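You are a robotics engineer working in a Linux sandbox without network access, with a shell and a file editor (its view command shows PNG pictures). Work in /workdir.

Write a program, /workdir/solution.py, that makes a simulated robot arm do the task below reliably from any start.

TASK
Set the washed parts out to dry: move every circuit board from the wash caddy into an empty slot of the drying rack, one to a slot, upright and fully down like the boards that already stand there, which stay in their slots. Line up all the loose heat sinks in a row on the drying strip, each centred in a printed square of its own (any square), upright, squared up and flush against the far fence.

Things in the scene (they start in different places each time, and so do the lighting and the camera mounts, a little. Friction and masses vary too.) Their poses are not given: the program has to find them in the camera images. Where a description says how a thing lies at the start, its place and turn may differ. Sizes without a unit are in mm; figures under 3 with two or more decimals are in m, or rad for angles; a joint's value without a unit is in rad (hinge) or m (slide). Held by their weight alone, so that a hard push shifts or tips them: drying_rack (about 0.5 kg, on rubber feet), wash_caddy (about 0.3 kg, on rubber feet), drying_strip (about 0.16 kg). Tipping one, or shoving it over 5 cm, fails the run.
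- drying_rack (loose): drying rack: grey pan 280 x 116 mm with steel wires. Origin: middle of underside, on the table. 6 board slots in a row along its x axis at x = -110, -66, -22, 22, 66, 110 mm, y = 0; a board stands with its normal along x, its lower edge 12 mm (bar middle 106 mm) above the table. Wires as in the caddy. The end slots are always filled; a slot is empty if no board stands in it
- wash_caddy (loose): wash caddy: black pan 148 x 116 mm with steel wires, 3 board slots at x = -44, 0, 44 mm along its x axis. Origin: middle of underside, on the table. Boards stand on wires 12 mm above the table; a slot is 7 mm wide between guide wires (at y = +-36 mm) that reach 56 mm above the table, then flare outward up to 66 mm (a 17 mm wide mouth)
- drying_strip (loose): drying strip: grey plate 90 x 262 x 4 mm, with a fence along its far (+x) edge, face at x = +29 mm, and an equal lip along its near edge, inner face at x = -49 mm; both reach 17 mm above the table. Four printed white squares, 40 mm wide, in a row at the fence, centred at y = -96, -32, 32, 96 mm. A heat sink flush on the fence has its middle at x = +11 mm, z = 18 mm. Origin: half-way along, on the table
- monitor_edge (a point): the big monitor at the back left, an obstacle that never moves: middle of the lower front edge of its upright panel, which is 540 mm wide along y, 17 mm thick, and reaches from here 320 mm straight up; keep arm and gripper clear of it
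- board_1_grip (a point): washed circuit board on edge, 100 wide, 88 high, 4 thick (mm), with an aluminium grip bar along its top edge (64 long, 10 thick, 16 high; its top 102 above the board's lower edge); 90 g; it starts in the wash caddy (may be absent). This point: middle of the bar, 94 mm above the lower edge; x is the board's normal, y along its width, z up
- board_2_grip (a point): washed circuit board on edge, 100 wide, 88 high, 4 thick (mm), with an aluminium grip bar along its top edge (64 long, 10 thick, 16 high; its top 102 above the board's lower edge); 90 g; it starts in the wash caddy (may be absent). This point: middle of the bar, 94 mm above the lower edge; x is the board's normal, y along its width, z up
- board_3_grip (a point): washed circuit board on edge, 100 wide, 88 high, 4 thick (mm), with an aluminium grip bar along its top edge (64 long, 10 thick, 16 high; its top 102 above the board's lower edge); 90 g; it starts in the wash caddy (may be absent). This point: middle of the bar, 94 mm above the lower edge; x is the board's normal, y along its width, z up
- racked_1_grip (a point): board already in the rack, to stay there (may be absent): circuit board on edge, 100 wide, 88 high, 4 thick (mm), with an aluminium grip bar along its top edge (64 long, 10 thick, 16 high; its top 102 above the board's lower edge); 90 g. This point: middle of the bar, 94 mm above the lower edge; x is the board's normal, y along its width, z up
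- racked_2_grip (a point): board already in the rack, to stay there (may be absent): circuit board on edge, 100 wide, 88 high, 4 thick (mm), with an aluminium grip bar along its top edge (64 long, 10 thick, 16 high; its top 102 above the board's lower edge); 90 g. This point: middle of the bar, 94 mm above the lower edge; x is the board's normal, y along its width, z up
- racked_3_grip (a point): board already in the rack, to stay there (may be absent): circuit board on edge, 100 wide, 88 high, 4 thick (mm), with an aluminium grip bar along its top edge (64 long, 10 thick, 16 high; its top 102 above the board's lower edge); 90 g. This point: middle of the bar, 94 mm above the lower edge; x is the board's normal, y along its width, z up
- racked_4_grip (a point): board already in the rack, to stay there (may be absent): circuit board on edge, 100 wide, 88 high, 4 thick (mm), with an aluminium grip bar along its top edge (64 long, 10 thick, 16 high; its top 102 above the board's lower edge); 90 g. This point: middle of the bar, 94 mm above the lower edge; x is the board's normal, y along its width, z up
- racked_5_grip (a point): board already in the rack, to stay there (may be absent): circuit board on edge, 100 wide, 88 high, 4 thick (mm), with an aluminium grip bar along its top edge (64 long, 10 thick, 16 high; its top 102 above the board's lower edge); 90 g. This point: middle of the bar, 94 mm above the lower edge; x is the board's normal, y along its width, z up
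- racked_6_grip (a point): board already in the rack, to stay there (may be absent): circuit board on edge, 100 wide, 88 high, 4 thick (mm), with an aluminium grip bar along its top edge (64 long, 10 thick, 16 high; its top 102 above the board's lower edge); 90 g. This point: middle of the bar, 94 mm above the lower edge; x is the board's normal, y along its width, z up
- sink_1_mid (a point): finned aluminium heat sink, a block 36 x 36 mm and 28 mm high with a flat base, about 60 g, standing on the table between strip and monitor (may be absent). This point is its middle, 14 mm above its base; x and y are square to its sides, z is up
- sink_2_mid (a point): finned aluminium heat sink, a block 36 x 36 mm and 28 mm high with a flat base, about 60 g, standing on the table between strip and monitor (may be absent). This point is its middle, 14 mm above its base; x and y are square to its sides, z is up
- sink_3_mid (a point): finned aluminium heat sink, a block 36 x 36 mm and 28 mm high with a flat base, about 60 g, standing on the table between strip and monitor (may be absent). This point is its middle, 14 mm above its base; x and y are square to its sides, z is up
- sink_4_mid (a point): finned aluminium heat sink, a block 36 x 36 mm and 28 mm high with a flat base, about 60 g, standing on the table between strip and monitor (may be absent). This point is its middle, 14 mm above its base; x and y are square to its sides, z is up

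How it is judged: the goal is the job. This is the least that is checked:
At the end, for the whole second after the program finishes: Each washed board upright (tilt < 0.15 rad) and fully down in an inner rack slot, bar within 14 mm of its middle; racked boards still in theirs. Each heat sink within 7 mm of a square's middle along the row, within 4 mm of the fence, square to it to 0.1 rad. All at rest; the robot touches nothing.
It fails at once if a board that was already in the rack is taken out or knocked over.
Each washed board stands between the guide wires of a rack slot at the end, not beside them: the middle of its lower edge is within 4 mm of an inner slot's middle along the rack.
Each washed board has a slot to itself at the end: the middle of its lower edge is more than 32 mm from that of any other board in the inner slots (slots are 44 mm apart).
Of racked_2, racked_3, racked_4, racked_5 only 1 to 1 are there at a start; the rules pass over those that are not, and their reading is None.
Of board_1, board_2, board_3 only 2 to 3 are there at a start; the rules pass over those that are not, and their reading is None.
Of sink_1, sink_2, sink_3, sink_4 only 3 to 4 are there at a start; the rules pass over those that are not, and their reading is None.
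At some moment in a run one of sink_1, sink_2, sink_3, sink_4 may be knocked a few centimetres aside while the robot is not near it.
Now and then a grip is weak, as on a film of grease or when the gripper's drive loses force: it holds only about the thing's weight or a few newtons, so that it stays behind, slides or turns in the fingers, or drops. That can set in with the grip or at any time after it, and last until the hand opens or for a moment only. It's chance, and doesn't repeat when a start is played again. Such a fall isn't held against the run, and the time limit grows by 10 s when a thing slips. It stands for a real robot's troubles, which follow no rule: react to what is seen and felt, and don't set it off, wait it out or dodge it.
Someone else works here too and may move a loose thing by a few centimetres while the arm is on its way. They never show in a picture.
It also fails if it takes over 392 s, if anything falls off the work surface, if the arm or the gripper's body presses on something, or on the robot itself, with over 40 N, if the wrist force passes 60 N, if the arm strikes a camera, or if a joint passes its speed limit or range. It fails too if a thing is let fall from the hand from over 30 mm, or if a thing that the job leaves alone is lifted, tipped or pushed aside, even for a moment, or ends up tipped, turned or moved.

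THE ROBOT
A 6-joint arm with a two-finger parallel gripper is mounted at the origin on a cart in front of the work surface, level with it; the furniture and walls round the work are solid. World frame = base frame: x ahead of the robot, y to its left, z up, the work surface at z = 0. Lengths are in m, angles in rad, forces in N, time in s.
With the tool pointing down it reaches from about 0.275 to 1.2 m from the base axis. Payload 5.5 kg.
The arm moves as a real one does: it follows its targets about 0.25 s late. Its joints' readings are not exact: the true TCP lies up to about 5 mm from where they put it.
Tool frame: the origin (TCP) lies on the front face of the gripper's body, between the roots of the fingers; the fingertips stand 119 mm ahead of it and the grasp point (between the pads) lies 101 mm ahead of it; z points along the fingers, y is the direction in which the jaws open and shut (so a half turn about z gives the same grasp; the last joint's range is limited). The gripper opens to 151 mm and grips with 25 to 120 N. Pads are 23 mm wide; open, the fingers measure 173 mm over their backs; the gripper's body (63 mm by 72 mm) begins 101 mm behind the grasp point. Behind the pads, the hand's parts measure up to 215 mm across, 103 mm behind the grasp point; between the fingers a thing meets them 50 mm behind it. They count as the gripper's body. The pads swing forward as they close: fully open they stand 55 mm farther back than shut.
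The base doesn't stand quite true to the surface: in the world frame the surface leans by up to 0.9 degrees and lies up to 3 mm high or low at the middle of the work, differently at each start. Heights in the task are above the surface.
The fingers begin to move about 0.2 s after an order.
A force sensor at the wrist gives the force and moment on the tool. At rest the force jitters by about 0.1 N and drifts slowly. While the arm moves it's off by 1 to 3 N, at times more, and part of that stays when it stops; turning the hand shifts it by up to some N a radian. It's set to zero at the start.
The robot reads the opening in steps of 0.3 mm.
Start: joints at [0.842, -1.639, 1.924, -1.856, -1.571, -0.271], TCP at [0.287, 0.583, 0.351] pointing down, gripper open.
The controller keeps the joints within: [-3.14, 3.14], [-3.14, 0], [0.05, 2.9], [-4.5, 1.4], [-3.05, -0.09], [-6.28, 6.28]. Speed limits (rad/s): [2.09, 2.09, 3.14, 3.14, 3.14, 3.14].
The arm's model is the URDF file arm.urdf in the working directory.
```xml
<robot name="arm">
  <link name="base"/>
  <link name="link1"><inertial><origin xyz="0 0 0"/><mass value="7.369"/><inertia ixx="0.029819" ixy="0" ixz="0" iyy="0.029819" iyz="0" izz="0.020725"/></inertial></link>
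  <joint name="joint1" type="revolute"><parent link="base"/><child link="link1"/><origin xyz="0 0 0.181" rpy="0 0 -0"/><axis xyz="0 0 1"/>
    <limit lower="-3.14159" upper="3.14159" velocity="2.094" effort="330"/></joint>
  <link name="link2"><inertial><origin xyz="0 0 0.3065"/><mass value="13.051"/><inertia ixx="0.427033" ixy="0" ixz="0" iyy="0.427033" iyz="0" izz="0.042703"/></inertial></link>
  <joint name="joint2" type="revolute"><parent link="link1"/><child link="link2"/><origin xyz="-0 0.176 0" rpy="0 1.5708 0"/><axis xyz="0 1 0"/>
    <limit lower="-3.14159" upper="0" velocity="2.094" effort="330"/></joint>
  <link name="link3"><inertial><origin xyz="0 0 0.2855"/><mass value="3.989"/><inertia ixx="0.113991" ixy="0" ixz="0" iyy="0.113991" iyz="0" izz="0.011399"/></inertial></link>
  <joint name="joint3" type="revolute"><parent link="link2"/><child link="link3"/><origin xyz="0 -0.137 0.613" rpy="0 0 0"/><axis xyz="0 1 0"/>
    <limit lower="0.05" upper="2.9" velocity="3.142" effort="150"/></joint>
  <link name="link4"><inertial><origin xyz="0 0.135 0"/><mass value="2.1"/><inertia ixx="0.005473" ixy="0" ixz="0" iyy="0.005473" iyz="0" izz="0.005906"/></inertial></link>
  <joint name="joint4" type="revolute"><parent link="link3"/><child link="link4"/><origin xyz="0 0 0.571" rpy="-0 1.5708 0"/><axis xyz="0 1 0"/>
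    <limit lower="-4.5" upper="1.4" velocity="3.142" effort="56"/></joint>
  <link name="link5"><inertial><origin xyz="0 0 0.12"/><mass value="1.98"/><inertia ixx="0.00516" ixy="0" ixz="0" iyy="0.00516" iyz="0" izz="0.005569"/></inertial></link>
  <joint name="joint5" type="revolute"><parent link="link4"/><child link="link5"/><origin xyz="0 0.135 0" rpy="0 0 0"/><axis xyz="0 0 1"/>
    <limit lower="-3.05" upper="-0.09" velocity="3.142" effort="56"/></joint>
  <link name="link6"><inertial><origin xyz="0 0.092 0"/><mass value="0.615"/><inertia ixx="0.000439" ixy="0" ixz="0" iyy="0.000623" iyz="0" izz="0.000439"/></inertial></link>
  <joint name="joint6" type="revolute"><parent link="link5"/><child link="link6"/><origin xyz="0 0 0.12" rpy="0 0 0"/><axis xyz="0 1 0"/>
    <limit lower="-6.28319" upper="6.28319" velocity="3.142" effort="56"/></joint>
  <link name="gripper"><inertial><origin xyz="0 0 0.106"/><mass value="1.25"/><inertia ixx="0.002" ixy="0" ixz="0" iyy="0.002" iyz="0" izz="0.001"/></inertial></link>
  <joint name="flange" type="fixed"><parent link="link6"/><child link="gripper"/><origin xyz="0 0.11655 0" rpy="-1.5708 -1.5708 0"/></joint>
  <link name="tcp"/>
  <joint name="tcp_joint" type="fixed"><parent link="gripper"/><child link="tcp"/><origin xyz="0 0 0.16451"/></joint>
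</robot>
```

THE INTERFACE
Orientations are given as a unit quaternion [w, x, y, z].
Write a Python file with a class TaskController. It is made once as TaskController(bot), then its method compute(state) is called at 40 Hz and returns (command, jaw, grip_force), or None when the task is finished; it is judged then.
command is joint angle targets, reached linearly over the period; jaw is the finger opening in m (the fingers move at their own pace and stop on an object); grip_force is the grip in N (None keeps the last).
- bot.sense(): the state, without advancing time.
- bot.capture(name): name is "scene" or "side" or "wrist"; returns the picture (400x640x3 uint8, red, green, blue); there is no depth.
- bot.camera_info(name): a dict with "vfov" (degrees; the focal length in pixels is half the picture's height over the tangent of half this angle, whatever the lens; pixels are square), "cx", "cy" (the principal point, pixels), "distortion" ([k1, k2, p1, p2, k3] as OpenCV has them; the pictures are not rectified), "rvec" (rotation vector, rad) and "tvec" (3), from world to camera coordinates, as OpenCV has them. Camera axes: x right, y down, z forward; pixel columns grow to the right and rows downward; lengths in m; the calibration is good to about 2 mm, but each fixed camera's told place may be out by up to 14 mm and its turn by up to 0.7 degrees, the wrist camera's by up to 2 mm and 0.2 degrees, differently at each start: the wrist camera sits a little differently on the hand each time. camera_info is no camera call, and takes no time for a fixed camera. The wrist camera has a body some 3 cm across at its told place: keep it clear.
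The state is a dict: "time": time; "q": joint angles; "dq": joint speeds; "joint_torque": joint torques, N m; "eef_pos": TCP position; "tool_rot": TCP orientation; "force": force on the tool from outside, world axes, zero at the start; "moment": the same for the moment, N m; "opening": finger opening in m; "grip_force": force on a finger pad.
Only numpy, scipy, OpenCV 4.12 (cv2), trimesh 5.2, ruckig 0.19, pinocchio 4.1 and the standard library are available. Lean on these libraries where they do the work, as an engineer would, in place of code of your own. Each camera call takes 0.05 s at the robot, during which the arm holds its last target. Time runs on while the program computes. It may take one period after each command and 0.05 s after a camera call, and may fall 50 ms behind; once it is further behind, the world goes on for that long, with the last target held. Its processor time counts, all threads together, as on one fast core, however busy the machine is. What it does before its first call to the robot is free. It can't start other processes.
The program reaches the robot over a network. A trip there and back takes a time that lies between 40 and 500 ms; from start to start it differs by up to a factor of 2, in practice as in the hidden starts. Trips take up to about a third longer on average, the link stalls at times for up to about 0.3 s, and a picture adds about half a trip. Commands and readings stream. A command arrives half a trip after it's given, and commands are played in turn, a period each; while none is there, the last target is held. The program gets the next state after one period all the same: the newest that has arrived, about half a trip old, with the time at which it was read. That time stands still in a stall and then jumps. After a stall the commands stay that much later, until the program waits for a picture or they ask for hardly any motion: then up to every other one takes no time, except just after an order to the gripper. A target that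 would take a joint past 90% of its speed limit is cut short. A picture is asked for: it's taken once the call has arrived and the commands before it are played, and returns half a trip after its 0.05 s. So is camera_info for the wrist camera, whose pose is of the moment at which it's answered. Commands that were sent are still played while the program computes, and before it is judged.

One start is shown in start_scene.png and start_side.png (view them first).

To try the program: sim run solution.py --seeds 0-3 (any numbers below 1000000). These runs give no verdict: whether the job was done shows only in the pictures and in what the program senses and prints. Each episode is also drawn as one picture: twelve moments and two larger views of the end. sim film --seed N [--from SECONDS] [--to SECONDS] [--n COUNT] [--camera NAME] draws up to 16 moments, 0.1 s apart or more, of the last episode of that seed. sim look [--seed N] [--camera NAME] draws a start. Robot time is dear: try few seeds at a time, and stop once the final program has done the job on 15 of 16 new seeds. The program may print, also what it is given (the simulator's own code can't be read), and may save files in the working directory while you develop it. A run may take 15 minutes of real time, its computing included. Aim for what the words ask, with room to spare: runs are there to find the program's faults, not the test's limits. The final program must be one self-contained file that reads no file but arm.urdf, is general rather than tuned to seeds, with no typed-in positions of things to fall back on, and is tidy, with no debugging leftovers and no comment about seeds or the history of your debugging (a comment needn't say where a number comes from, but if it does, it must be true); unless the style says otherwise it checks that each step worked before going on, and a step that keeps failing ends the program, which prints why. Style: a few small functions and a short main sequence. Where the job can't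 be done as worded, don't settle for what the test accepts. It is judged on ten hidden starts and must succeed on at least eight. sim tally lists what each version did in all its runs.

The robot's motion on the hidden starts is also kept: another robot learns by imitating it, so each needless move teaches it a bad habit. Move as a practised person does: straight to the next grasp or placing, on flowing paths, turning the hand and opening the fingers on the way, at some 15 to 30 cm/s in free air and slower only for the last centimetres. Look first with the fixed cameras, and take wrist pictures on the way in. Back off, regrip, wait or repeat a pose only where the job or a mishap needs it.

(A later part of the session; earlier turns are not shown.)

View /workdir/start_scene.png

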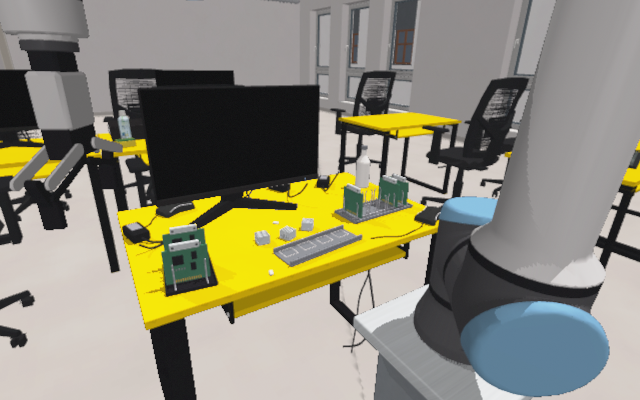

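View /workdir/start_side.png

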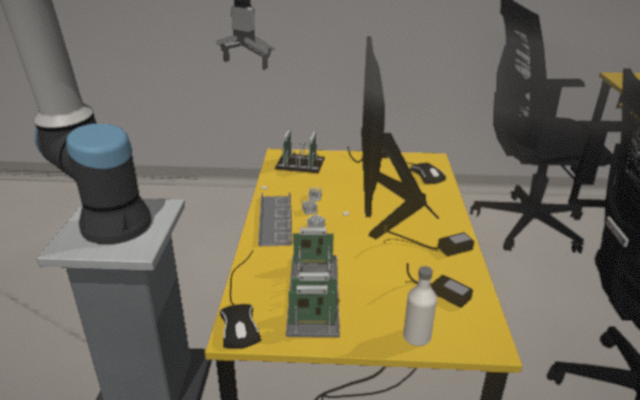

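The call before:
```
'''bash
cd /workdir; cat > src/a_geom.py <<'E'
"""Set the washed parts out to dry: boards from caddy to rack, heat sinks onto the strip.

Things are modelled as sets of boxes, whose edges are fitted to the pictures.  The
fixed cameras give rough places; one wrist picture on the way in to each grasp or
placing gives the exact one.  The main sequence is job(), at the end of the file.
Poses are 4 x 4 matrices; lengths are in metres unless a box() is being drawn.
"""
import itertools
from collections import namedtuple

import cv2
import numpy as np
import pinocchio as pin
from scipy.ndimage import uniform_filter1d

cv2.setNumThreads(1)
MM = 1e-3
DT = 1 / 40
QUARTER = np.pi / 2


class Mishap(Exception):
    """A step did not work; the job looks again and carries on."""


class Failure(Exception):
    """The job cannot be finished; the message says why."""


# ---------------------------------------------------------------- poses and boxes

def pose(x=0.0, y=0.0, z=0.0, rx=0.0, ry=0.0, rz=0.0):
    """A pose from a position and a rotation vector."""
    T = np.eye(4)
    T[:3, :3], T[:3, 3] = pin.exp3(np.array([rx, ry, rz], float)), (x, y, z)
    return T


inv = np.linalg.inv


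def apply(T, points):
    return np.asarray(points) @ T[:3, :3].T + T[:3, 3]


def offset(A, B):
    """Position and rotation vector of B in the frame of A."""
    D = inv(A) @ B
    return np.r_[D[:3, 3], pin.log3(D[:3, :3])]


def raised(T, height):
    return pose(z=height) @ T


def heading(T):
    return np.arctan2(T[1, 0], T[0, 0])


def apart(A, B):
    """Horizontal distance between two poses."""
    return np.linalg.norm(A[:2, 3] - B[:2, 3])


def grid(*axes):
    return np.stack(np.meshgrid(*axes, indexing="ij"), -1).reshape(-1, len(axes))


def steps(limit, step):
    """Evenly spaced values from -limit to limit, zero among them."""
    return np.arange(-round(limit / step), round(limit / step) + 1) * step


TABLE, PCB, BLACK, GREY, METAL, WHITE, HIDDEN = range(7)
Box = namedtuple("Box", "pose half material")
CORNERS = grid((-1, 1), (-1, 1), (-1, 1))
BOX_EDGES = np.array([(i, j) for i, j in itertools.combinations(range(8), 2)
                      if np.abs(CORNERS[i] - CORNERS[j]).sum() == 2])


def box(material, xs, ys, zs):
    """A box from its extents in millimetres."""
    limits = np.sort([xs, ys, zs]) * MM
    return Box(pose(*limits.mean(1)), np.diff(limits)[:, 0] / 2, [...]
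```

                  and (any(apart(S, T) < 0.02 for T in places) or view.shows(apply(S, CORNERS * 0.02)).mean() < 0.8)]
        self.sinks = seen + unseen
        return seen

    def see_fallen(self, view):
        """Measure the boards in view that stand in no slot."""
        self.fallen = []
        known = self.boxes()
        for _ in range(self.boards_missing()):
            patches = green_patches(view, blinds(placed(BOARD, *self.caddy.boards.values(), *self.rack.boards.values(),
                                                        *self.fallen), 0.005))
            result = fit_fallen_board(view, patches[0], self.on_table, known) if len(patches) else None
            if result and result.quality > 0.45:
                self.fallen.append(result.pose)

    def see_clutter(self, view):
        """Take whatever else is on the table near the hand for low obstacles."""
        known = blinds(self.boxes() + self.caddy.wires() + self.rack.wires() + placed(MONITOR, self.monitor), 0.004)
        rest = (view.kind[..., YELLOW] < 0.3) & ~view.mask(known + blinds(view.hand, 0.003))
        rest = cv2.morphologyEx(rest.astype(np.uint8), cv2.MORPH_OPEN, np.ones((3, 3)))
        hand = view.hand[0].pose
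        places = view.back_project(pixels_of(rest, 2), self.on_table(hand)[2, 3] + 0.006)
        cells = np.unique(np.round(places[np.linalg.norm(places[:, :2] - hand[:2, 3], axis=1) < 0.2] / 0.006), axis=0)
        self.clutter = placed([box(HIDDEN, (-3, 3), (-3, 3), (-6, 9))], *(pose(*cell * 0.006) for cell in cells))
E
cat > src/d_arm.py <<'E'


# ---------------------------------------------------------------- the arm

FAST, BRISK, GENTLE, SLOW = 0.28, 0.18, 0.1, 0.05       # m/s, from free air to the last centimetre
TURN_RATE = 1.5         # rad/s
LEAD = 0.12             # s: commands lead the path by this much to offset the arm's lag
CONTACT_FORCE = 9.0     # N


class Arm:
    """Motions and gripper orders, written as generators that yield once per period."""

    def __init__(self, bot):
        self.model = pin.buildModelFromUrdf("arm.urdf")
        self.bot, self.data, self.frame = bot, self.model.createData(), self.model.getFrameId("tcp")
        self.state, self.lens = bot.sense(), bot.camera_info("wrist")
        self.q = self.command = np.array(self.state["q"])
        self.mount = inv(self.tool) @ camera_pose(self.lens)
        self.jaw, self.force = self.state["opening"], 25.0
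        self.grip, self.load = None, []     # the grip in use, and the held thing's boxes in the tool frame
        self.way_out = []                   # legs with which the next move has to begin

    def forward(self, q):
        pin.framesForwardKinematics(self.model, self.data, np.asarray(q))
        return self.data.oMf[self.frame].homogeneous

    @property
    def tool(self):
        return self.forward(self.q)

    def inverse(self, T, q):
        for _ in range(2):
            jacobian = pin.computeFrameJacobian(self.model, self.data, q, self.frame)
            q = q + np.linalg.solve(jacobian, offset(self.forward(q), T))
        return q

    def plan(self, legs):
        """Joint targets along straight legs (tool pose, speed), with the corners rounded off."""
        path, start = [self.q], hand_state(self.tool)
        for tool, speed in legs:
            step = hand_state(tool) - start
            seconds = max(np.linalg.norm(step[:3]) / speed, np.linalg.norm(step[3:] * (2, 2, 1)) / TURN_RATE)
            for share in np.linspace(0, 1, int(np.ceil(seconds / DT)) + 1)[1:]:
                path.append(self.inverse(tool_at(start + share * step), path[-1]))
            start = start + step
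        path = np.pad(path, ((9, 9), (0, 0)), "edge")
        for width in (13, 7):
            path = uniform_filter1d(path, width, axis=0, mode="nearest")
        if np.any(path < self.model.lowerPositionLimit + 0.02) or np.any(path > self.model.upperPositionLimit - 0.02):
            raise Failure("a move would leave the joints' range")
        return path

    def move(self, legs, stop=lambda: False):
        """Follow the legs, braking if `stop` says so; returns whether the end was reached."""
        path, self.way_out = self.plan(self.way_out + legs), []
        speed = np.gradient(path, DT, axis=0)
        full = min(1.0, 0.75 / (np.abs(speed) / self.model.velocityLimit + 1e-9).max())
        index, rate = 0.0, full
        while index < len(path) - 1 and rate > 0:
            if rate < full or stop():
                rate = max(rate - 0.2, 0)
            index = min(index + rate, len(path) - 1)
            i = int(index)
            self.q = path[i] + (index - i) * DT * speed[i]
            self.command = self.q + LEAD * rate * speed[i]
            yield
        self.command = self.q
        return rate == full

    def hold(self, seconds, until=lambda: False):
        for _ in range(round(seconds / DT)):
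            if until():
                break
            yield

    def touch(self):
        """A test for a push from below that was not there when the test was made."""
        rest = self.state["force"][2]
        return lambda: self.state["force"][2] - rest > CONTACT_FORCE

    def dropped(self):
        return self.grip is not None and self.state["opening"] < self.grip.width - 0.005

    def look(self):
        """A wrist picture, taken as soon as the arm has caught up with its target."""
        yield from self.hold(0.15)
        picture, self.state = self.bot.capture("wrist"), self.bot.sense()
        tool = self.forward(self.state["q"])
        note("look lag %.2f" % (1000 * np.linalg.norm(tool[:3, 3] - self.tool[:3, 3])), tool)
        return View(picture, self.lens, tool @ self.mount, placed(fingers(self.state["opening"]), tool))

    def look_from(self, name):
        lens = self.bot.camera_info(name)
        return View(self.bot.capture(name), lens, camera_pose(lens))

    def close(self, width, force):
        """Close the fingers; returns whether they hold something of that width firmly."""
        self.jaw, self.force = 0.0, force
        yield from self.hold(1.5, lambda: self.state["grip_force"] > 0.7 * force
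                             or self.state["opening"] < width - 0.005)
        return abs(self.state["opening"] - width) < 0.005 and self.state["grip_force"] > 0.5 * force

    def open(self, opening):
        """Open the fingers, and wait until they have let go."""
        shut, self.jaw, self.grip, self.load = self.state["opening"], opening, None, []
        yield from self.hold(2.0, lambda: self.state["opening"] > min(shut + 0.003, opening - 0.001))


def camera_pose(lens):
    return inv(pose(*lens["tvec"], *lens["rvec"]))
E
cat > src/e_plan.py <<'E'


# ---------------------------------------------------------------- choosing grips and routes

Grip = namedtuple("Grip", "tool width opening force cost")      # tool: its pose in the thing's frame
Kind = namedtuple("Kind", "name shape block twins grips rests")  # twins: turns that change nothing


def make_grip(frame, width, slack, cost, force=25.0):
    """A grip from above the origin of `frame`, with the jaws along its y."""
    return Grip(frame @ DOWN @ inv(GRASP) @ pose(z=pad_retreat(width)), width, width + slack, force, cost)


def sink_grips():
    """Across two sides: best straight down and deep, else narrower, shallower, pitched or skew."""
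    for turn, (pitch, pitch_cost), (depth, depth_cost), (slack, skew, slack_cost) in itertools.product(
            np.arange(4) * QUARTER,
            ((0, 0), (0.35, 3), (-0.35, 3), (0.785, 6), (-0.785, 6), (QUARTER, 8), (-QUARTER, 8),
             (2.356, 9), (-2.356, 9), (np.pi, 9)),
            ((0.0095, 0), (0.015, 1), (0.0205, 2)),
            ((0.014, 0, 0), (0.008, 0, 1), (0.02, 0.3, 12), (0.02, -0.3, 12))):
        if not (skew and pitch):
            yield make_grip(pose(rz=turn + skew) @ pose(ry=pitch) @ pose(z=depth), 0.036, slack,
                            pitch_cost + depth_cost + slack_cost)


def board_grips():
    """Across the bar; for a board that lies, by the bar's ends or by the board's own edges."""
    for turn, flip in itertools.product((0, np.pi), (0, np.pi)):
        face, half_turn = pose(rz=turn), pose(rz=flip)
        for pitch in (0, 0.35, 0.7):
            yield make_grip(face @ pose(rx=pitch) @ pose(rz=QUARTER) @ half_turn, 0.01, 0.016, 8 * pitch)
        for pitch, x, z, width, cost in ((0.785, -0.003, 0.0025, 0.064, 6), (QUARTER, -0.003, 0.019, 0.064, 8),
                                         (QUARTER, -0.002, -0.02, 0.1, 10), (QUARTER, -0.0015, -0.05, 0.1, 11)):
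            low_corner = pose(x, 0, z, ry=pitch)
            yield make_grip(face @ low_corner @ pose(0.0115, 0, TIP) @ half_turn, width, 0.012, cost, 50.0)


BOARDS = Kind("board", BOARD, BOARD, [pose(), pose(rz=np.pi)], sorted(board_grips(), key=lambda g: g.cost),
              [BOARD_FLAT, pose(rz=np.pi) @ BOARD_FLAT])
SINKS = Kind("heat sink", SINK, SINK_BLOCK, [pose(rz=i * QUARTER) for i in range(4)],
             sorted(sink_grips(), key=lambda g: g.cost),
             [SINK_RESTS[0], SINK_RESTS[1], pose(rz=np.pi) @ SINK_RESTS[1], SINK_RESTS[3]])


def awkwardness(world, grip, tool, obstacles):
    """The cost of gripping or letting go at a tool pose; infinite if the hand has no room there."""
    if tool[2, 2] > -0.6:
        return np.inf
    wrist, state = apply(tool, (0, 0, -0.28)), hand_state(tool)
    lean = np.linalg.norm(state[3:5])
    if (abs(state[5] - np.pi) > 2.2 or np.linalg.norm(wrist[:2]) < 0.33
            or lean > 0.2 and wrist[0] > world.monitor[0, 3] - 0.06):
        return np.inf
    hand = fingers(grip.opening) + HAND_BODY
    room = gap(placed(hand + fingers(grip.width)[:2], tool) + placed(hand[:2], raised(tool, 0.025)), obstacles)
    return np.inf if room < 0.0012 else 2 * lean + 0.5 * abs(state[5] - np.pi) + 1500 * max(0.005 - room, 0)


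def best_twin(world, kind, grip, goal, obstacles, hold=None):
    """Cost and tool pose for putting a thing at `goal`, turned whichever way suits the hand best."""
    tools = [goal @ twin @ (grip.tool if hold is None else inv(hold)) for twin in kind.twins]
    return min(((awkwardness(world, grip, T, obstacles), T) for T in tools), key=lambda r: r[0])


def choose_grip(world, kind, thing, goal, hand, must_see=False):
    """The best grip with which a thing can be both taken and put at `goal`, or None."""
    here, there = world.obstacles(thing, thing), world.obstacles(goal, thing)
    best, choice = np.inf, None
    for grip in kind.grips:
        if grip.cost >= best:
            break
        cost = grip.cost + awkwardness(world, grip, thing @ grip.tool, here)
        if cost < best:
            more, tool = best_twin(world, kind, grip, goal, there)
            cost += more + 0.2 * abs(hand_state(thing @ grip.tool)[5] - hand_state(hand)[5])
            if cost < best and not (must_see and tool[2, 0] < -0.3):
                best, choice = cost, grip
    return choice


def choose_rest(world, kind, thing, view):
    """A grip, and a pose on the open table from which a fallen thing is easier to deal with."""
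    obstacles = world.obstacles(thing, thing)[:-1]
    spots = sorted((world.on_table(pose(*thing[:3, 3] + step)) for step in grid(*[steps(0.15, 0.025)] * 2, [0])),
                   key=lambda T: apart(T, thing))
    for rest in kind.rests:
        free = (T @ rest for T in spots if view.contains(view.project(corners(placed(kind.block, T @ rest)))).all()
                and gap(placed(kind.block, T @ rest), obstacles) > 0.022 and T[0, 3] < world.monitor[0, 3] - 0.09)
        for goal in itertools.islice(free, 0, 12, 3):
            grip = choose_grip(world, kind, thing, goal, thing @ DOWN)
            if grip and (kind is SINKS or any(
                    g.width > 0.02 and g.cost < 8 and (goal @ g.tool)[2, 0] < 0
                    and awkwardness(world, g, goal @ g.tool, obstacles) < np.inf for g in kind.grips)):
                return grip, goal
    return None


def route(arm, world, goal):
    """Legs to a tool pose by the lowest way on which hand and load clear everything."""
    start = arm.way_out[-1][0] if arm.way_out else arm.tool
    body = fingers(arm.grip.width if arm.grip else arm.jaw) + HAND_BODY + arm.load
    obstacles = [b for b in world.obstacles(goal) if b.material != HIDDEN]
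    for height in (0.0, 0.05, 0.09, 0.135, 0.17):
        ends = [raised(T, max(0, world.on_table(T)[2, 3] + height - lowest(placed(body, T)))) for T in (start, goal)]
        states = np.linspace(*map(hand_state, ends), 4 + int(apart(*ends) / 0.03))
        room = [gap(placed(body, tool_at(state)), obstacles) for state in states]
        if min(room[1:-1]) > 0.012 and min(room) > 0.004:
            break
    note("route", height, min(room))
    return [(ends[0], FAST), (ends[1], FAST), (goal, FAST)]


def overhead(world, place, height, turn=np.pi):
    """A tool pose for a picture, with the fingertips at a height above the table and clear of the monitor."""
    x, y, z = world.on_table(place)[:3, 3]
    return tool_at((min(x, world.monitor[0, 3] - 0.075), y, z + height + TIP, 0, 0, turn))
E
cat > src/f_task.py <<'E'


# ---------------------------------------------------------------- steps

LOOK_HEIGHT = 0.135     # fingertips above the table for a picture of things that lie on it
MAX_MISHAPS = 10


def travel(arm, world, goal):
    """Go to a tool pose in one flowing move, minding the load."""
    yield from arm.move(route(arm, world, goal), arm.dropped)
    mind_load(arm, world)


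def mind_load(arm, world):
    if arm.dropped():
        world.lost_at, kind = arm.forward(arm.state["q"]) @ GRASP, arm.kind
        arm.grip, arm.load, arm.way_out = None, [], [(raised(arm.tool, 0.03), BRISK)]
        if kind is SINKS:
            world.sinks.append(raised(world.floor(world.lost_at), 0.014))
        raise Mishap(f"a {kind.name} slipped out of the fingers")


def look_at(arm, world, goal):
    yield from travel(arm, world, goal)
    view = yield from arm.look()
    mind_load(arm, world)
    return view


def pick(arm, world, kind, thing, grip):
    """Come down on a thing, close the fingers, and check that they hold it."""
    tool, arm.jaw = thing @ grip.tool, grip.opening
    above = raised(tool, 0.045)
    if arm.state["opening"] < grip.width:
        yield from arm.hold(1.0, lambda: arm.state["opening"] > grip.width - 0.03)
    legs = route(arm, world, above) + [(raised(tool, 0.012), BRISK), (tool, SLOW)]
    arrived = yield from arm.move(legs, arm.touch())
    holding = arrived and (yield from arm.close(grip.width, grip.force))
    note("grip", arrived, holding, grip.cost, arm.state["opening"], arm.state["force"], tool)
    arm.way_out = [(raised(arm.tool, 0.045), BRISK)]
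    if not holding:
        yield from arm.open(grip.opening)
        raise Mishap(f"the fingers did not get a firm hold of a {kind.name}")
    hold = inv(tool) @ thing
    hold = pose(*hold[:3, 3]) @ pose(rz=round_off(hold)) @ pose(*-hold[:3, 3]) @ hold
    arm.kind, arm.grip, arm.load = kind, grip._replace(tool=inv(hold)), placed(kind.block, hold)
    world.sinks, world.fallen = ([T for T in things if T is not thing] for things in (world.sinks, world.fallen))
    world.checked.discard("strip")


def round_off(hold):
    """The turn about the tool's axis by which closing pads square up a thing."""
    normal = hold[:3, np.abs(hold[1, :3]).argmax()]
    return np.arctan(normal[0] / normal[1])


def see_load(arm, view, others):
    """Where the load really is in the tool frame, and whether it has slipped."""
    expected = inv(GRASP) @ inv(arm.grip.tool)
    shift, slipped = fit_held(view, placed(arm.kind.shape, expected), arm.tool @ GRASP, others)
    hold = GRASP @ shift @ expected
    arm.load = placed(arm.kind.block, hold)
    view.hand += blinds(placed(arm.load, arm.tool), 0.002)
    if arm.kind is BOARDS and not slipped:      # the pads centre a board, so the rest is the camera's error
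        arm.mount = pose(y=-0.7 * shift[1, 3]) @ arm.mount
    return hold, slipped


def put_down(arm, world, legs):
    """Follow the last legs of a placing, stopping at a touch; let go and prepare the way out."""
    touch, final = arm.touch(), legs[-1][0]
    arrived = yield from arm.move(legs, touch)
    note("put", arrived, arm.state["force"], arm.state["opening"], arm.state["grip_force"])
    yield from probe(arm)
    mind_load(arm, world)
    if not arrived and arm.state["eef_pos"][2] - final[2, 3] > 0.02:
        arm.way_out = [(raised(arm.tool, 0.05), BRISK)]
        raise Mishap(f"a {arm.kind.name} met something on its way down")
    yield from arm.open(arm.grip.opening)
    arm.way_out = [(raised(arm.tool, 0.04), BRISK)]


def set_aside(arm, world, goal):
    """Put the load down on the table."""
    kind, grip = arm.kind, arm.grip
    _, tool = best_twin(world, kind, grip, goal, world.obstacles(goal))
    yield from put_down(arm, world, route(arm, world, raised(tool, 0.045))
                        + [(raised(tool, 0.015), BRISK), (raised(tool, 0.002), SLOW)])
    (world.sinks if kind is SINKS else world.fallen).append(tool @ inv(grip.tool))


def free_slot(world):
    """The empty slot nearest to the caddy's side."""
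    rack = world.rack
    empty = [rack.slot(i) for i in range(1, 5) if i not in rack.boards]
    if not empty:
        raise Failure("no slot of the rack is empty")
    return max(empty, key=lambda T: apart(T, world.caddy.pose))


def fetch_board(arm, world):
    """Take a board out of the caddy."""
    caddy, upright = world.caddy, [g for g in BOARDS.grips if g.cost == 0]

    def grip_on(board):
        return min(upright, key=lambda g: abs(hand_state(board @ g.tool)[5] - 0.75 * np.pi))

    slot = caddy.slot(min(caddy.boards, key=lambda i: abs(i - 1)))
    arm.jaw = upright[0].opening
    view = yield from look_at(arm, world, raised(slot @ grip_on(slot).tool, 0.065))
    world.see_holder(view, caddy)
    if world.board_count is None:
        world.see_sinks(view)
    world.board_count = max(world.board_count or 5, len(caddy.boards) + world.racked_count + len(world.fallen))
    if world.boards_missing() > 0 or not caddy.boards:
        return
    i = min(caddy.boards, key=lambda i: apart(caddy.slot(i), arm.tool))
    if i not in caddy.well_seen or apart(caddy.slot(i), arm.tool) > 0.06:
        if apart(caddy.slot(i), arm.tool) < 0.015:
            del caddy.boards[i]
        raise Mishap("a board in the caddy was not seen clearly")
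    x, y, _, _, _, turn = offset(caddy.slot(i), caddy.boards[i])
    board = caddy.slot(i) @ pose(np.clip(x / 2, -0.0015, 0.0015), y, 0, rz=np.clip(turn / 2, -0.015, 0.015))
    del caddy.boards[i]
    try:
        yield from pick(arm, world, BOARDS, board, grip_on(board))
        yield from travel(arm, world, over_slot(arm, world))
    except Mishap:
        if arm.grip is None and apart(arm.tool, board) < 0.05:
            caddy.boards[i] = board
        raise


def over_slot(arm, world):
    slot = free_slot(world)
    return raised(best_twin(world, BOARDS, arm.grip, slot, world.obstacles(slot))[1], 0.125)


def rack_board(arm, world):
    """Stand the held board in an empty slot."""
    rack = world.rack
    world.checked.discard("rack")
    view = yield from look_at(arm, world, over_slot(arm, world))
    hold, slipped = see_load(arm, view, rack.boxes())
    world.see_holder(view, rack)
    if len(rack.boards) < world.racked_count:       # then one of them is under the held board
        below = min(range(6), key=lambda i: apart(rack.slot(i), arm.tool @ hold))
        if below in rack.boards or len(rack.boards) < world.racked_count - 1:
            raise Mishap("not all the boards in the rack were seen")
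        rack.boards[below] = rack.slot(below)
    slot = free_slot(world)
    cost, tool = best_twin(world, BOARDS, arm.grip, slot, world.obstacles(slot), hold)
    if cost == np.inf:
        raise Mishap("the hand has no room to stand the board in the rack")
    above = max(0.112, (arm.tool @ hold)[2, 3] - slot[2, 3] - 0.012)
    tool = raised(tool, 0.002 if arm.grip.cost == 0 and not slipped else 0.007)
    arm.way_out = [(raised(tool, above), BRISK)]
    i = min(range(6), key=lambda i: apart(rack.slot(i), slot))
    yield from put_down(arm, world, [(raised(tool, 0.065), BRISK), (raised(tool, 0.012), GENTLE), (tool, SLOW)])
    rack.boards[i], world.racked_count, world.lost_at = slot, world.racked_count + 1, slot


def check_rack(arm, world):
    """On leaving the rack, see that every board stands in its slot."""
    rack = world.rack
    turn = hand_state(rack.pose @ pose(rz=QUARTER) @ DOWN)[5] % np.pi + QUARTER
    place = pose(*0.85 * rack.pose[:3, 3] + 0.15 * world.strip.pose[:3, 3])
    arm.jaw = SINKS.grips[0].opening
    view = yield from look_at(arm, world, overhead(world, place, 0.2))
    world.see_holder(view, rack)
    world.see_sinks(view)
    world.racked_count = len(rack.boards)
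    world.checked.add("rack")


def hunt_board(arm, world):
    """Look for a lost board: where it slipped, then all along its way."""
    for place in (world.lost_at, world.strip.pose @ pose(0.08), world.caddy.pose, world.rack.pose):
        view = yield from look_at(arm, world, overhead(world, pose(0.02) @ place, 0.24))
        world.see_surroundings(view)
        for holder in (world.caddy, world.rack):
            if view.contains(view.project(corners(placed(holder.shape, holder.pose)))).all():
                world.see_holder(view, holder)
        world.racked_count = len(world.rack.boards)
        world.see_fallen(view)
        if world.boards_missing() <= 0:
            return
    raise Mishap("a lost board was not found")


def fetch_fallen_board(arm, world):
    """Take up a fallen board; if it cannot go straight to the rack, lay it down the right way first."""
    middle = world.fallen[0] @ pose(z=-0.045)
    arm.jaw = 0.076
    view = yield from look_at(arm, world, overhead(world, pose(0.02) @ middle, 0.19))
    world.see_surroundings(view)
    world.see_fallen(view)
    if not world.fallen:
        raise Mishap("the fallen board is not where it was")
    world.see_sinks(view)
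    world.see_clutter(view)
    board = world.fallen[0]
    grip, rest = choose_grip(world, BOARDS, board, free_slot(world), arm.tool, must_see=True), None
    if not grip:
        grip, rest = choose_rest(world, BOARDS, board, view) or (None, None)
    if not grip:
        world.checked.add("fallen")
        raise Mishap("the fingers have no room round the fallen board")
    yield from pick(arm, world, BOARDS, board, grip)
    if rest is not None:
        yield from set_aside(arm, world, rest)


def free_square(world, sink=None):
    """The first square of the row that has room for a heat sink, or None."""
    others = placed(SINK_BLOCK, *(T for T in world.sinks if T is not sink)) + placed(BOARD, *world.fallen)
    squares = [world.strip.pose @ T for T in SQUARES]
    room = [box(HIDDEN, (-22, 18), (-40, 40), (-14, 14))]
    return next((T for T in squares if not others or gap(placed(room, T), others) > 0), None)


def choose_sink(world, sinks, hand):
    """The next of these heat sinks that can go straight to a square, and the grip for it."""
    for sink in sorted(sinks, key=lambda T: (not world.on_strip(T), T[1, 3])):
        square = free_square(world, sink)
        grip = square is not None and choose_grip(world, SINKS, sink, square, hand)
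        if grip:
            return sink, grip
    return None, None


def fetch_sink(arm, world):
    """Take up a heat sink that is out of line; if it has fallen over, stand it up first."""
    loose = [T for T in world.sinks if not world.lined_up(T)]
    sink, grip = choose_sink(world, loose, arm.tool)
    sink, turn = (sink, hand_state(sink @ grip.tool)[5]) if grip else (loose[0], np.pi)
    arm.jaw = SINKS.grips[0].opening
    view = yield from look_at(arm, world, overhead(world, sink, LOOK_HEIGHT, turn))
    world.see_surroundings(view)
    near = [T for T in world.see_sinks(view) if not world.lined_up(T) and apart(T, arm.tool) < 0.07]
    world.see_clutter(view)
    if not near:
        raise Mishap("a heat sink is not where it was")
    near.sort(key=lambda T: apart(T, arm.tool))
    (sink, grip), rest = choose_sink(world, near[:1], arm.tool), None
    if not grip:
        sink = near[0]
        grip, rest = choose_rest(world, SINKS, sink, view) or (None, None)
    if not grip:
        world.sinks.sort(key=lambda T: T is sink)
        raise Mishap("the fingers have no room round a heat sink")
    world.taken_from = sink
    yield from pick(arm, world, SINKS, sink, grip)
    if rest is not None:
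        yield from set_aside(arm, world, rest)


def line_up_sink(arm, world):
    """Set the held heat sink down in a free square, against the fence."""
    square = free_square(world)
    if square is not None:
        _, tool = best_twin(world, SINKS, arm.grip, square, world.obstacles(square))
        view = yield from look_at(arm, world, raised(tool, 0.05))
        hold, slipped = see_load(arm, view, world.strip.boxes())
        world.see_strip(view)
        square = free_square(world)
    if square is None:
        yield from set_aside(arm, world, world.taken_from)
        return
    cost, tool = best_twin(world, SINKS, arm.grip, square, world.obstacles(square), hold)
    if cost == np.inf:      # it has turned too far in the fingers: let it settle short of the fence
        tool = pose(*(square @ pose(-0.018))[:3, 3] - (arm.tool @ hold)[:3, 3]) @ arm.tool
        tool = raised(tool, square[2, 3] - 0.014 - min(lowest(placed(arm.load + fingers(0.036), tool)), np.inf))
    up = 0.004 if slipped else 0.0015
    legs = [(square @ pose(x, 0, z) @ inv(square) @ tool, speed) for x, z, speed in
            ((-0.004, 0.04, BRISK), (-0.004, 0.013, BRISK), (-0.0025, up + 0.001, SLOW), (0.0006, up, SLOW / 2))]
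    yield from put_down(arm, world, legs)
    world.sinks.append(tool @ hold if cost < np.inf else square @ pose(-0.018))


def check_strip(arm, world):
    """Rise above the strip and see that the row is complete; if not, look over the table."""
    strip = world.strip
    view = yield from look_at(arm, world, overhead(world, strip.pose @ pose(0.025), 0.17, np.pi + heading(strip.pose)))
    world.see_strip(view)
    for place in (0.0, 0.17, -0.17):
        if len(world.sinks) < world.sink_count:
            world.see_sinks((yield from look_at(arm, world, overhead(world, strip.pose @ pose(0.15, place), 0.2))))
    if len(world.sinks) < world.sink_count:
        print(f"Only {len(world.sinks)} of {world.sink_count} heat sinks were found.")
    world.checked.add("strip")


def next_step(arm, world):
    """What to do next, given what is known; None when the job is done."""
    loose = any(not world.lined_up(T) for T in world.sinks)
    if arm.grip:
        return rack_board if arm.kind is BOARDS else line_up_sink
    if world.boards_missing() > 0:
        return hunt_board
    if world.fallen and not (loose and "fallen" in world.checked):
        return fetch_fallen_board
    if world.caddy.boards:
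        return fetch_board
    if "rack" not in world.checked:
        return check_rack
    if loose:
        return fetch_sink
    return None if "strip" in world.checked else check_strip


def job(arm):
    world, mishaps = World(arm.look_from("scene"), arm.look_from("side")), 0
    note("world", world.caddy.pose, world.rack.pose, list(world.rack.boards), world.strip.pose, world.monitor, *world.sinks)
    while step := next_step(arm, world):
        note("STEP", step.__name__)
        try:
            yield from step(arm, world)
        except Mishap as mishap:
            mishaps += 1
            print(f"{arm.state['time']:.1f} s: {mishap}")
            note("MISHAP", mishap)
            if mishaps > MAX_MISHAPS:
                raise Failure(f"too many mishaps, the last being that {mishap}")
    print(f"Done: {len(world.rack.boards)} boards in the rack, {len(world.sinks)} heat sinks in line.")


class TaskController:
    def __init__(self, bot):
        self.arm = Arm(bot)
        self.steps = job(self.arm)

    def compute(self, state):
        self.arm.state = state
        try:
            next(self.steps)
        except StopIteration:
            return None
        except Failure as reason:
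            print("Stopped:", reason)
            return None
        return self.arm.command, self.arm.jaw, self.arm.force
E
rm src/e_task.py
cat > dev/hooks.py <<'E'


import pickle, time, traceback, os
from scipy.spatial.transform import Rotation
np.set_printoptions(precision=3,suppress=True,linewidth=250,legacy='1.25')
NOW=[0]; LOG=[]; TAG='%d'%(time.time()*100%1e8); NV=[0]; PROBE=False
TXT=open('data/run_%s.txt'%TAG,'w',buffering=1); PK=open('data/run_%s.pks'%TAG,'wb',buffering=0); print('TAG',TAG)
def pv(T): return '[%.1f %.1f %.1f | %.3f %.3f %.3f]'%(*T[:3,3]*1000,*Rotation.from_matrix(T[:3,:3]).as_euler('xyz',suppress_warnings=True))
def note(*a):
    TXT.write('%6.1f '%NOW[0]+' '.join(pv(x) if getattr(x,'shape',0)==(4,4) else '%.3f'%x if isinstance(x,float) else str(x) for x in a)+'\n')
def probe(arm):
    if not PROBE or arm.dropped(): return
    yield from arm.hold(0.6)
    f0, z0, hit = arm.state["force"][2], arm.tool[2,3], []
    def stop():
        if arm.state["force"][2]-f0>1.5: hit.append(z0-arm.state['eef_pos'][2])
        return bool(hit)
    yield from arm.move([(raised(arm.tool,-0.009), 0.0025)], stop)
    note("probe", arm.kind.name, hit and hit[0]*1000)
_vi=View.__init__
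def _init(self,picture,info,camera,hand=()):
    pickle.dump(('v',(NOW[0],picture,info,camera,[tuple(b) for b in hand])),PK); note('VIEW',NV[0]); NV[0]+=1; _vi(self,picture,info,camera,hand)
View.__init__=_init
_TC=TaskController
class TaskController(_TC):
    def compute(self,state):
        NOW[0]=state['time']
        try: out=_TC.compute(self,state)
        except Exception: note(traceback.format_exc()); print(traceback.format_exc()); out=None
        LOG.append((state,out))
        if out is None or len(LOG)>8: pickle.dump(('l',list(LOG)),PK); LOG.clear()
        return out
E
cat > dev/rec.py <<'E'
import pickle,os
def load(tag):
    if os.path.exists('data/run_%s.pkl'%tag): return pickle.load(open('data/run_%s.pkl'%tag,'rb'))
    R={'views':[],'log':[]};f=open('data/run_%s.pks'%tag,'rb')
    while True:
        try:k,x=pickle.load(f)
        except Exception:return R
        R['views'].append(x) if k=='v' else R['log'].extend(x)
E
python - <<'E'
import re
for f in ('dev/views.py','dev/trace.py'):
    s=open(f).read().replace("R=pickle.load(open('data/run_%s.pkl'%sys.argv[1],'rb'))","from rec import load;R=load(sys.argv[1])");open(f,'w').write(s)
s=open('dev/lib.py').read();s=s.replace("def load(tag):\n    R=pickle.load(open('data/run_%s.pkl'%tag,'rb'));return R\n","exec(open('dev/rec.py').read())\nnp.set_printoptions(legacy='1.25')\n").replace("exec(open('dev/core","from scipy.spatial.transform import Rotation\nexec(open('dev/core").replace("as_euler('xyz')","as_euler('xyz',suppress_warnings=True)");open('dev/lib.py','w').write(s)
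s=open('dev/t4.py').read().replace("w.strip,","w.strip.pose,list(w.rack.boards),").replace("+sinks_at(w.sinks)+placed(MONITOR,w.monitor)","").replace(",*w.sinks",",len(w.sinks)");open('dev/t4.py','w').write(s)
E
cat > dev/replay.py <<'E'
exec(open('dev/lib.py').read())
def tm(f,*a):
    t=time.process_time();r=f(*a);print('      t=%.3f'%(time.process_time()-t));return r
R=load(2236268);V=[mkview(r) for r in R['views']]
w=tm(World,V[0],V[1])
tm(w.see_holder,V[2],w.caddy)
tm(w.see_holder,V[3],w.rack)
for i in (4,6,8,10):
    tm(w.see_surroundings,V[i]);tm(w.see_sinks,V[i]);tm(w.see_clutter,V[i]);print(len(w.clutter));s,g=tm(choose_sink,w,[T for T in w.sinks if not w.lined_up(T)],tool_at((.5,0,.1,0,0,3.14)));note(s,g.cost,s@g.tool)
    tm(w.see_strip,V[i+1])
tm(w.see_strip,V[12]);w.see_holder(V[12],w.rack)
E
python dev/replay.py; python dev/t4.py
```

View /workdir/data/v.png

```text
      t=0.544
Traceback (most recent call last):
  File "/workdir/dev/replay.py", line 6, in <module>
    tm(w.see_holder,V[2],w.caddy)
    ~~^^^^^^^^^^^^^^^^^^^^^^^^^^^
  File "/workdir/dev/replay.py", line 3, in tm
    t=time.process_time();r=f(*a);print('      t=%.3f'%(time.process_time()-t));return r
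                            ~^^^^
  File "<string>", line 622, in see_holder
  File "<string>", line 5, in note
  File "<string>", line 5, in <genexpr>
  File "<string>", line 4, in pv
  File "scipy/spatial/transform/_rotation.pyx", line 2086, in scipy.spatial.transform._rotation.Rotation.as_euler
TypeError: as_euler() got an unexpected keyword argument 'suppress_warnings'
Traceback (most recent call last):
  File "/workdir/dev/t4.py", line 5, in <module>
    t=time.process_time();w=World(sc,si);note(time.process_time()-t,w.caddy.pose,w.rack.pose,w.strip.pose,list(w.rack.boards),w.monitor,len(w.sinks))
                                         ~~~~^^^^^^^^^^^^^^^^^^^^^^^^^^^^^^^^^^^^^^^^^^^^^^^^^^^^^^^^^^^^^^^^^^^^^^^^^^^^^^^^^^^^^^^^^^^^^^^^^^^^^^^^
  File "<string>", line 5, in note
  File "<string>", line 5, in <genexpr>
  File "<string>", line 4, in pv
  File "scipy/spatial/transform/_rotation.pyx", line 2086, in scipy.spatial.transform._rotation.Rotation.as_euler
TypeError: as_euler() got an unexpected keyword argument 'suppress_warnings'
```

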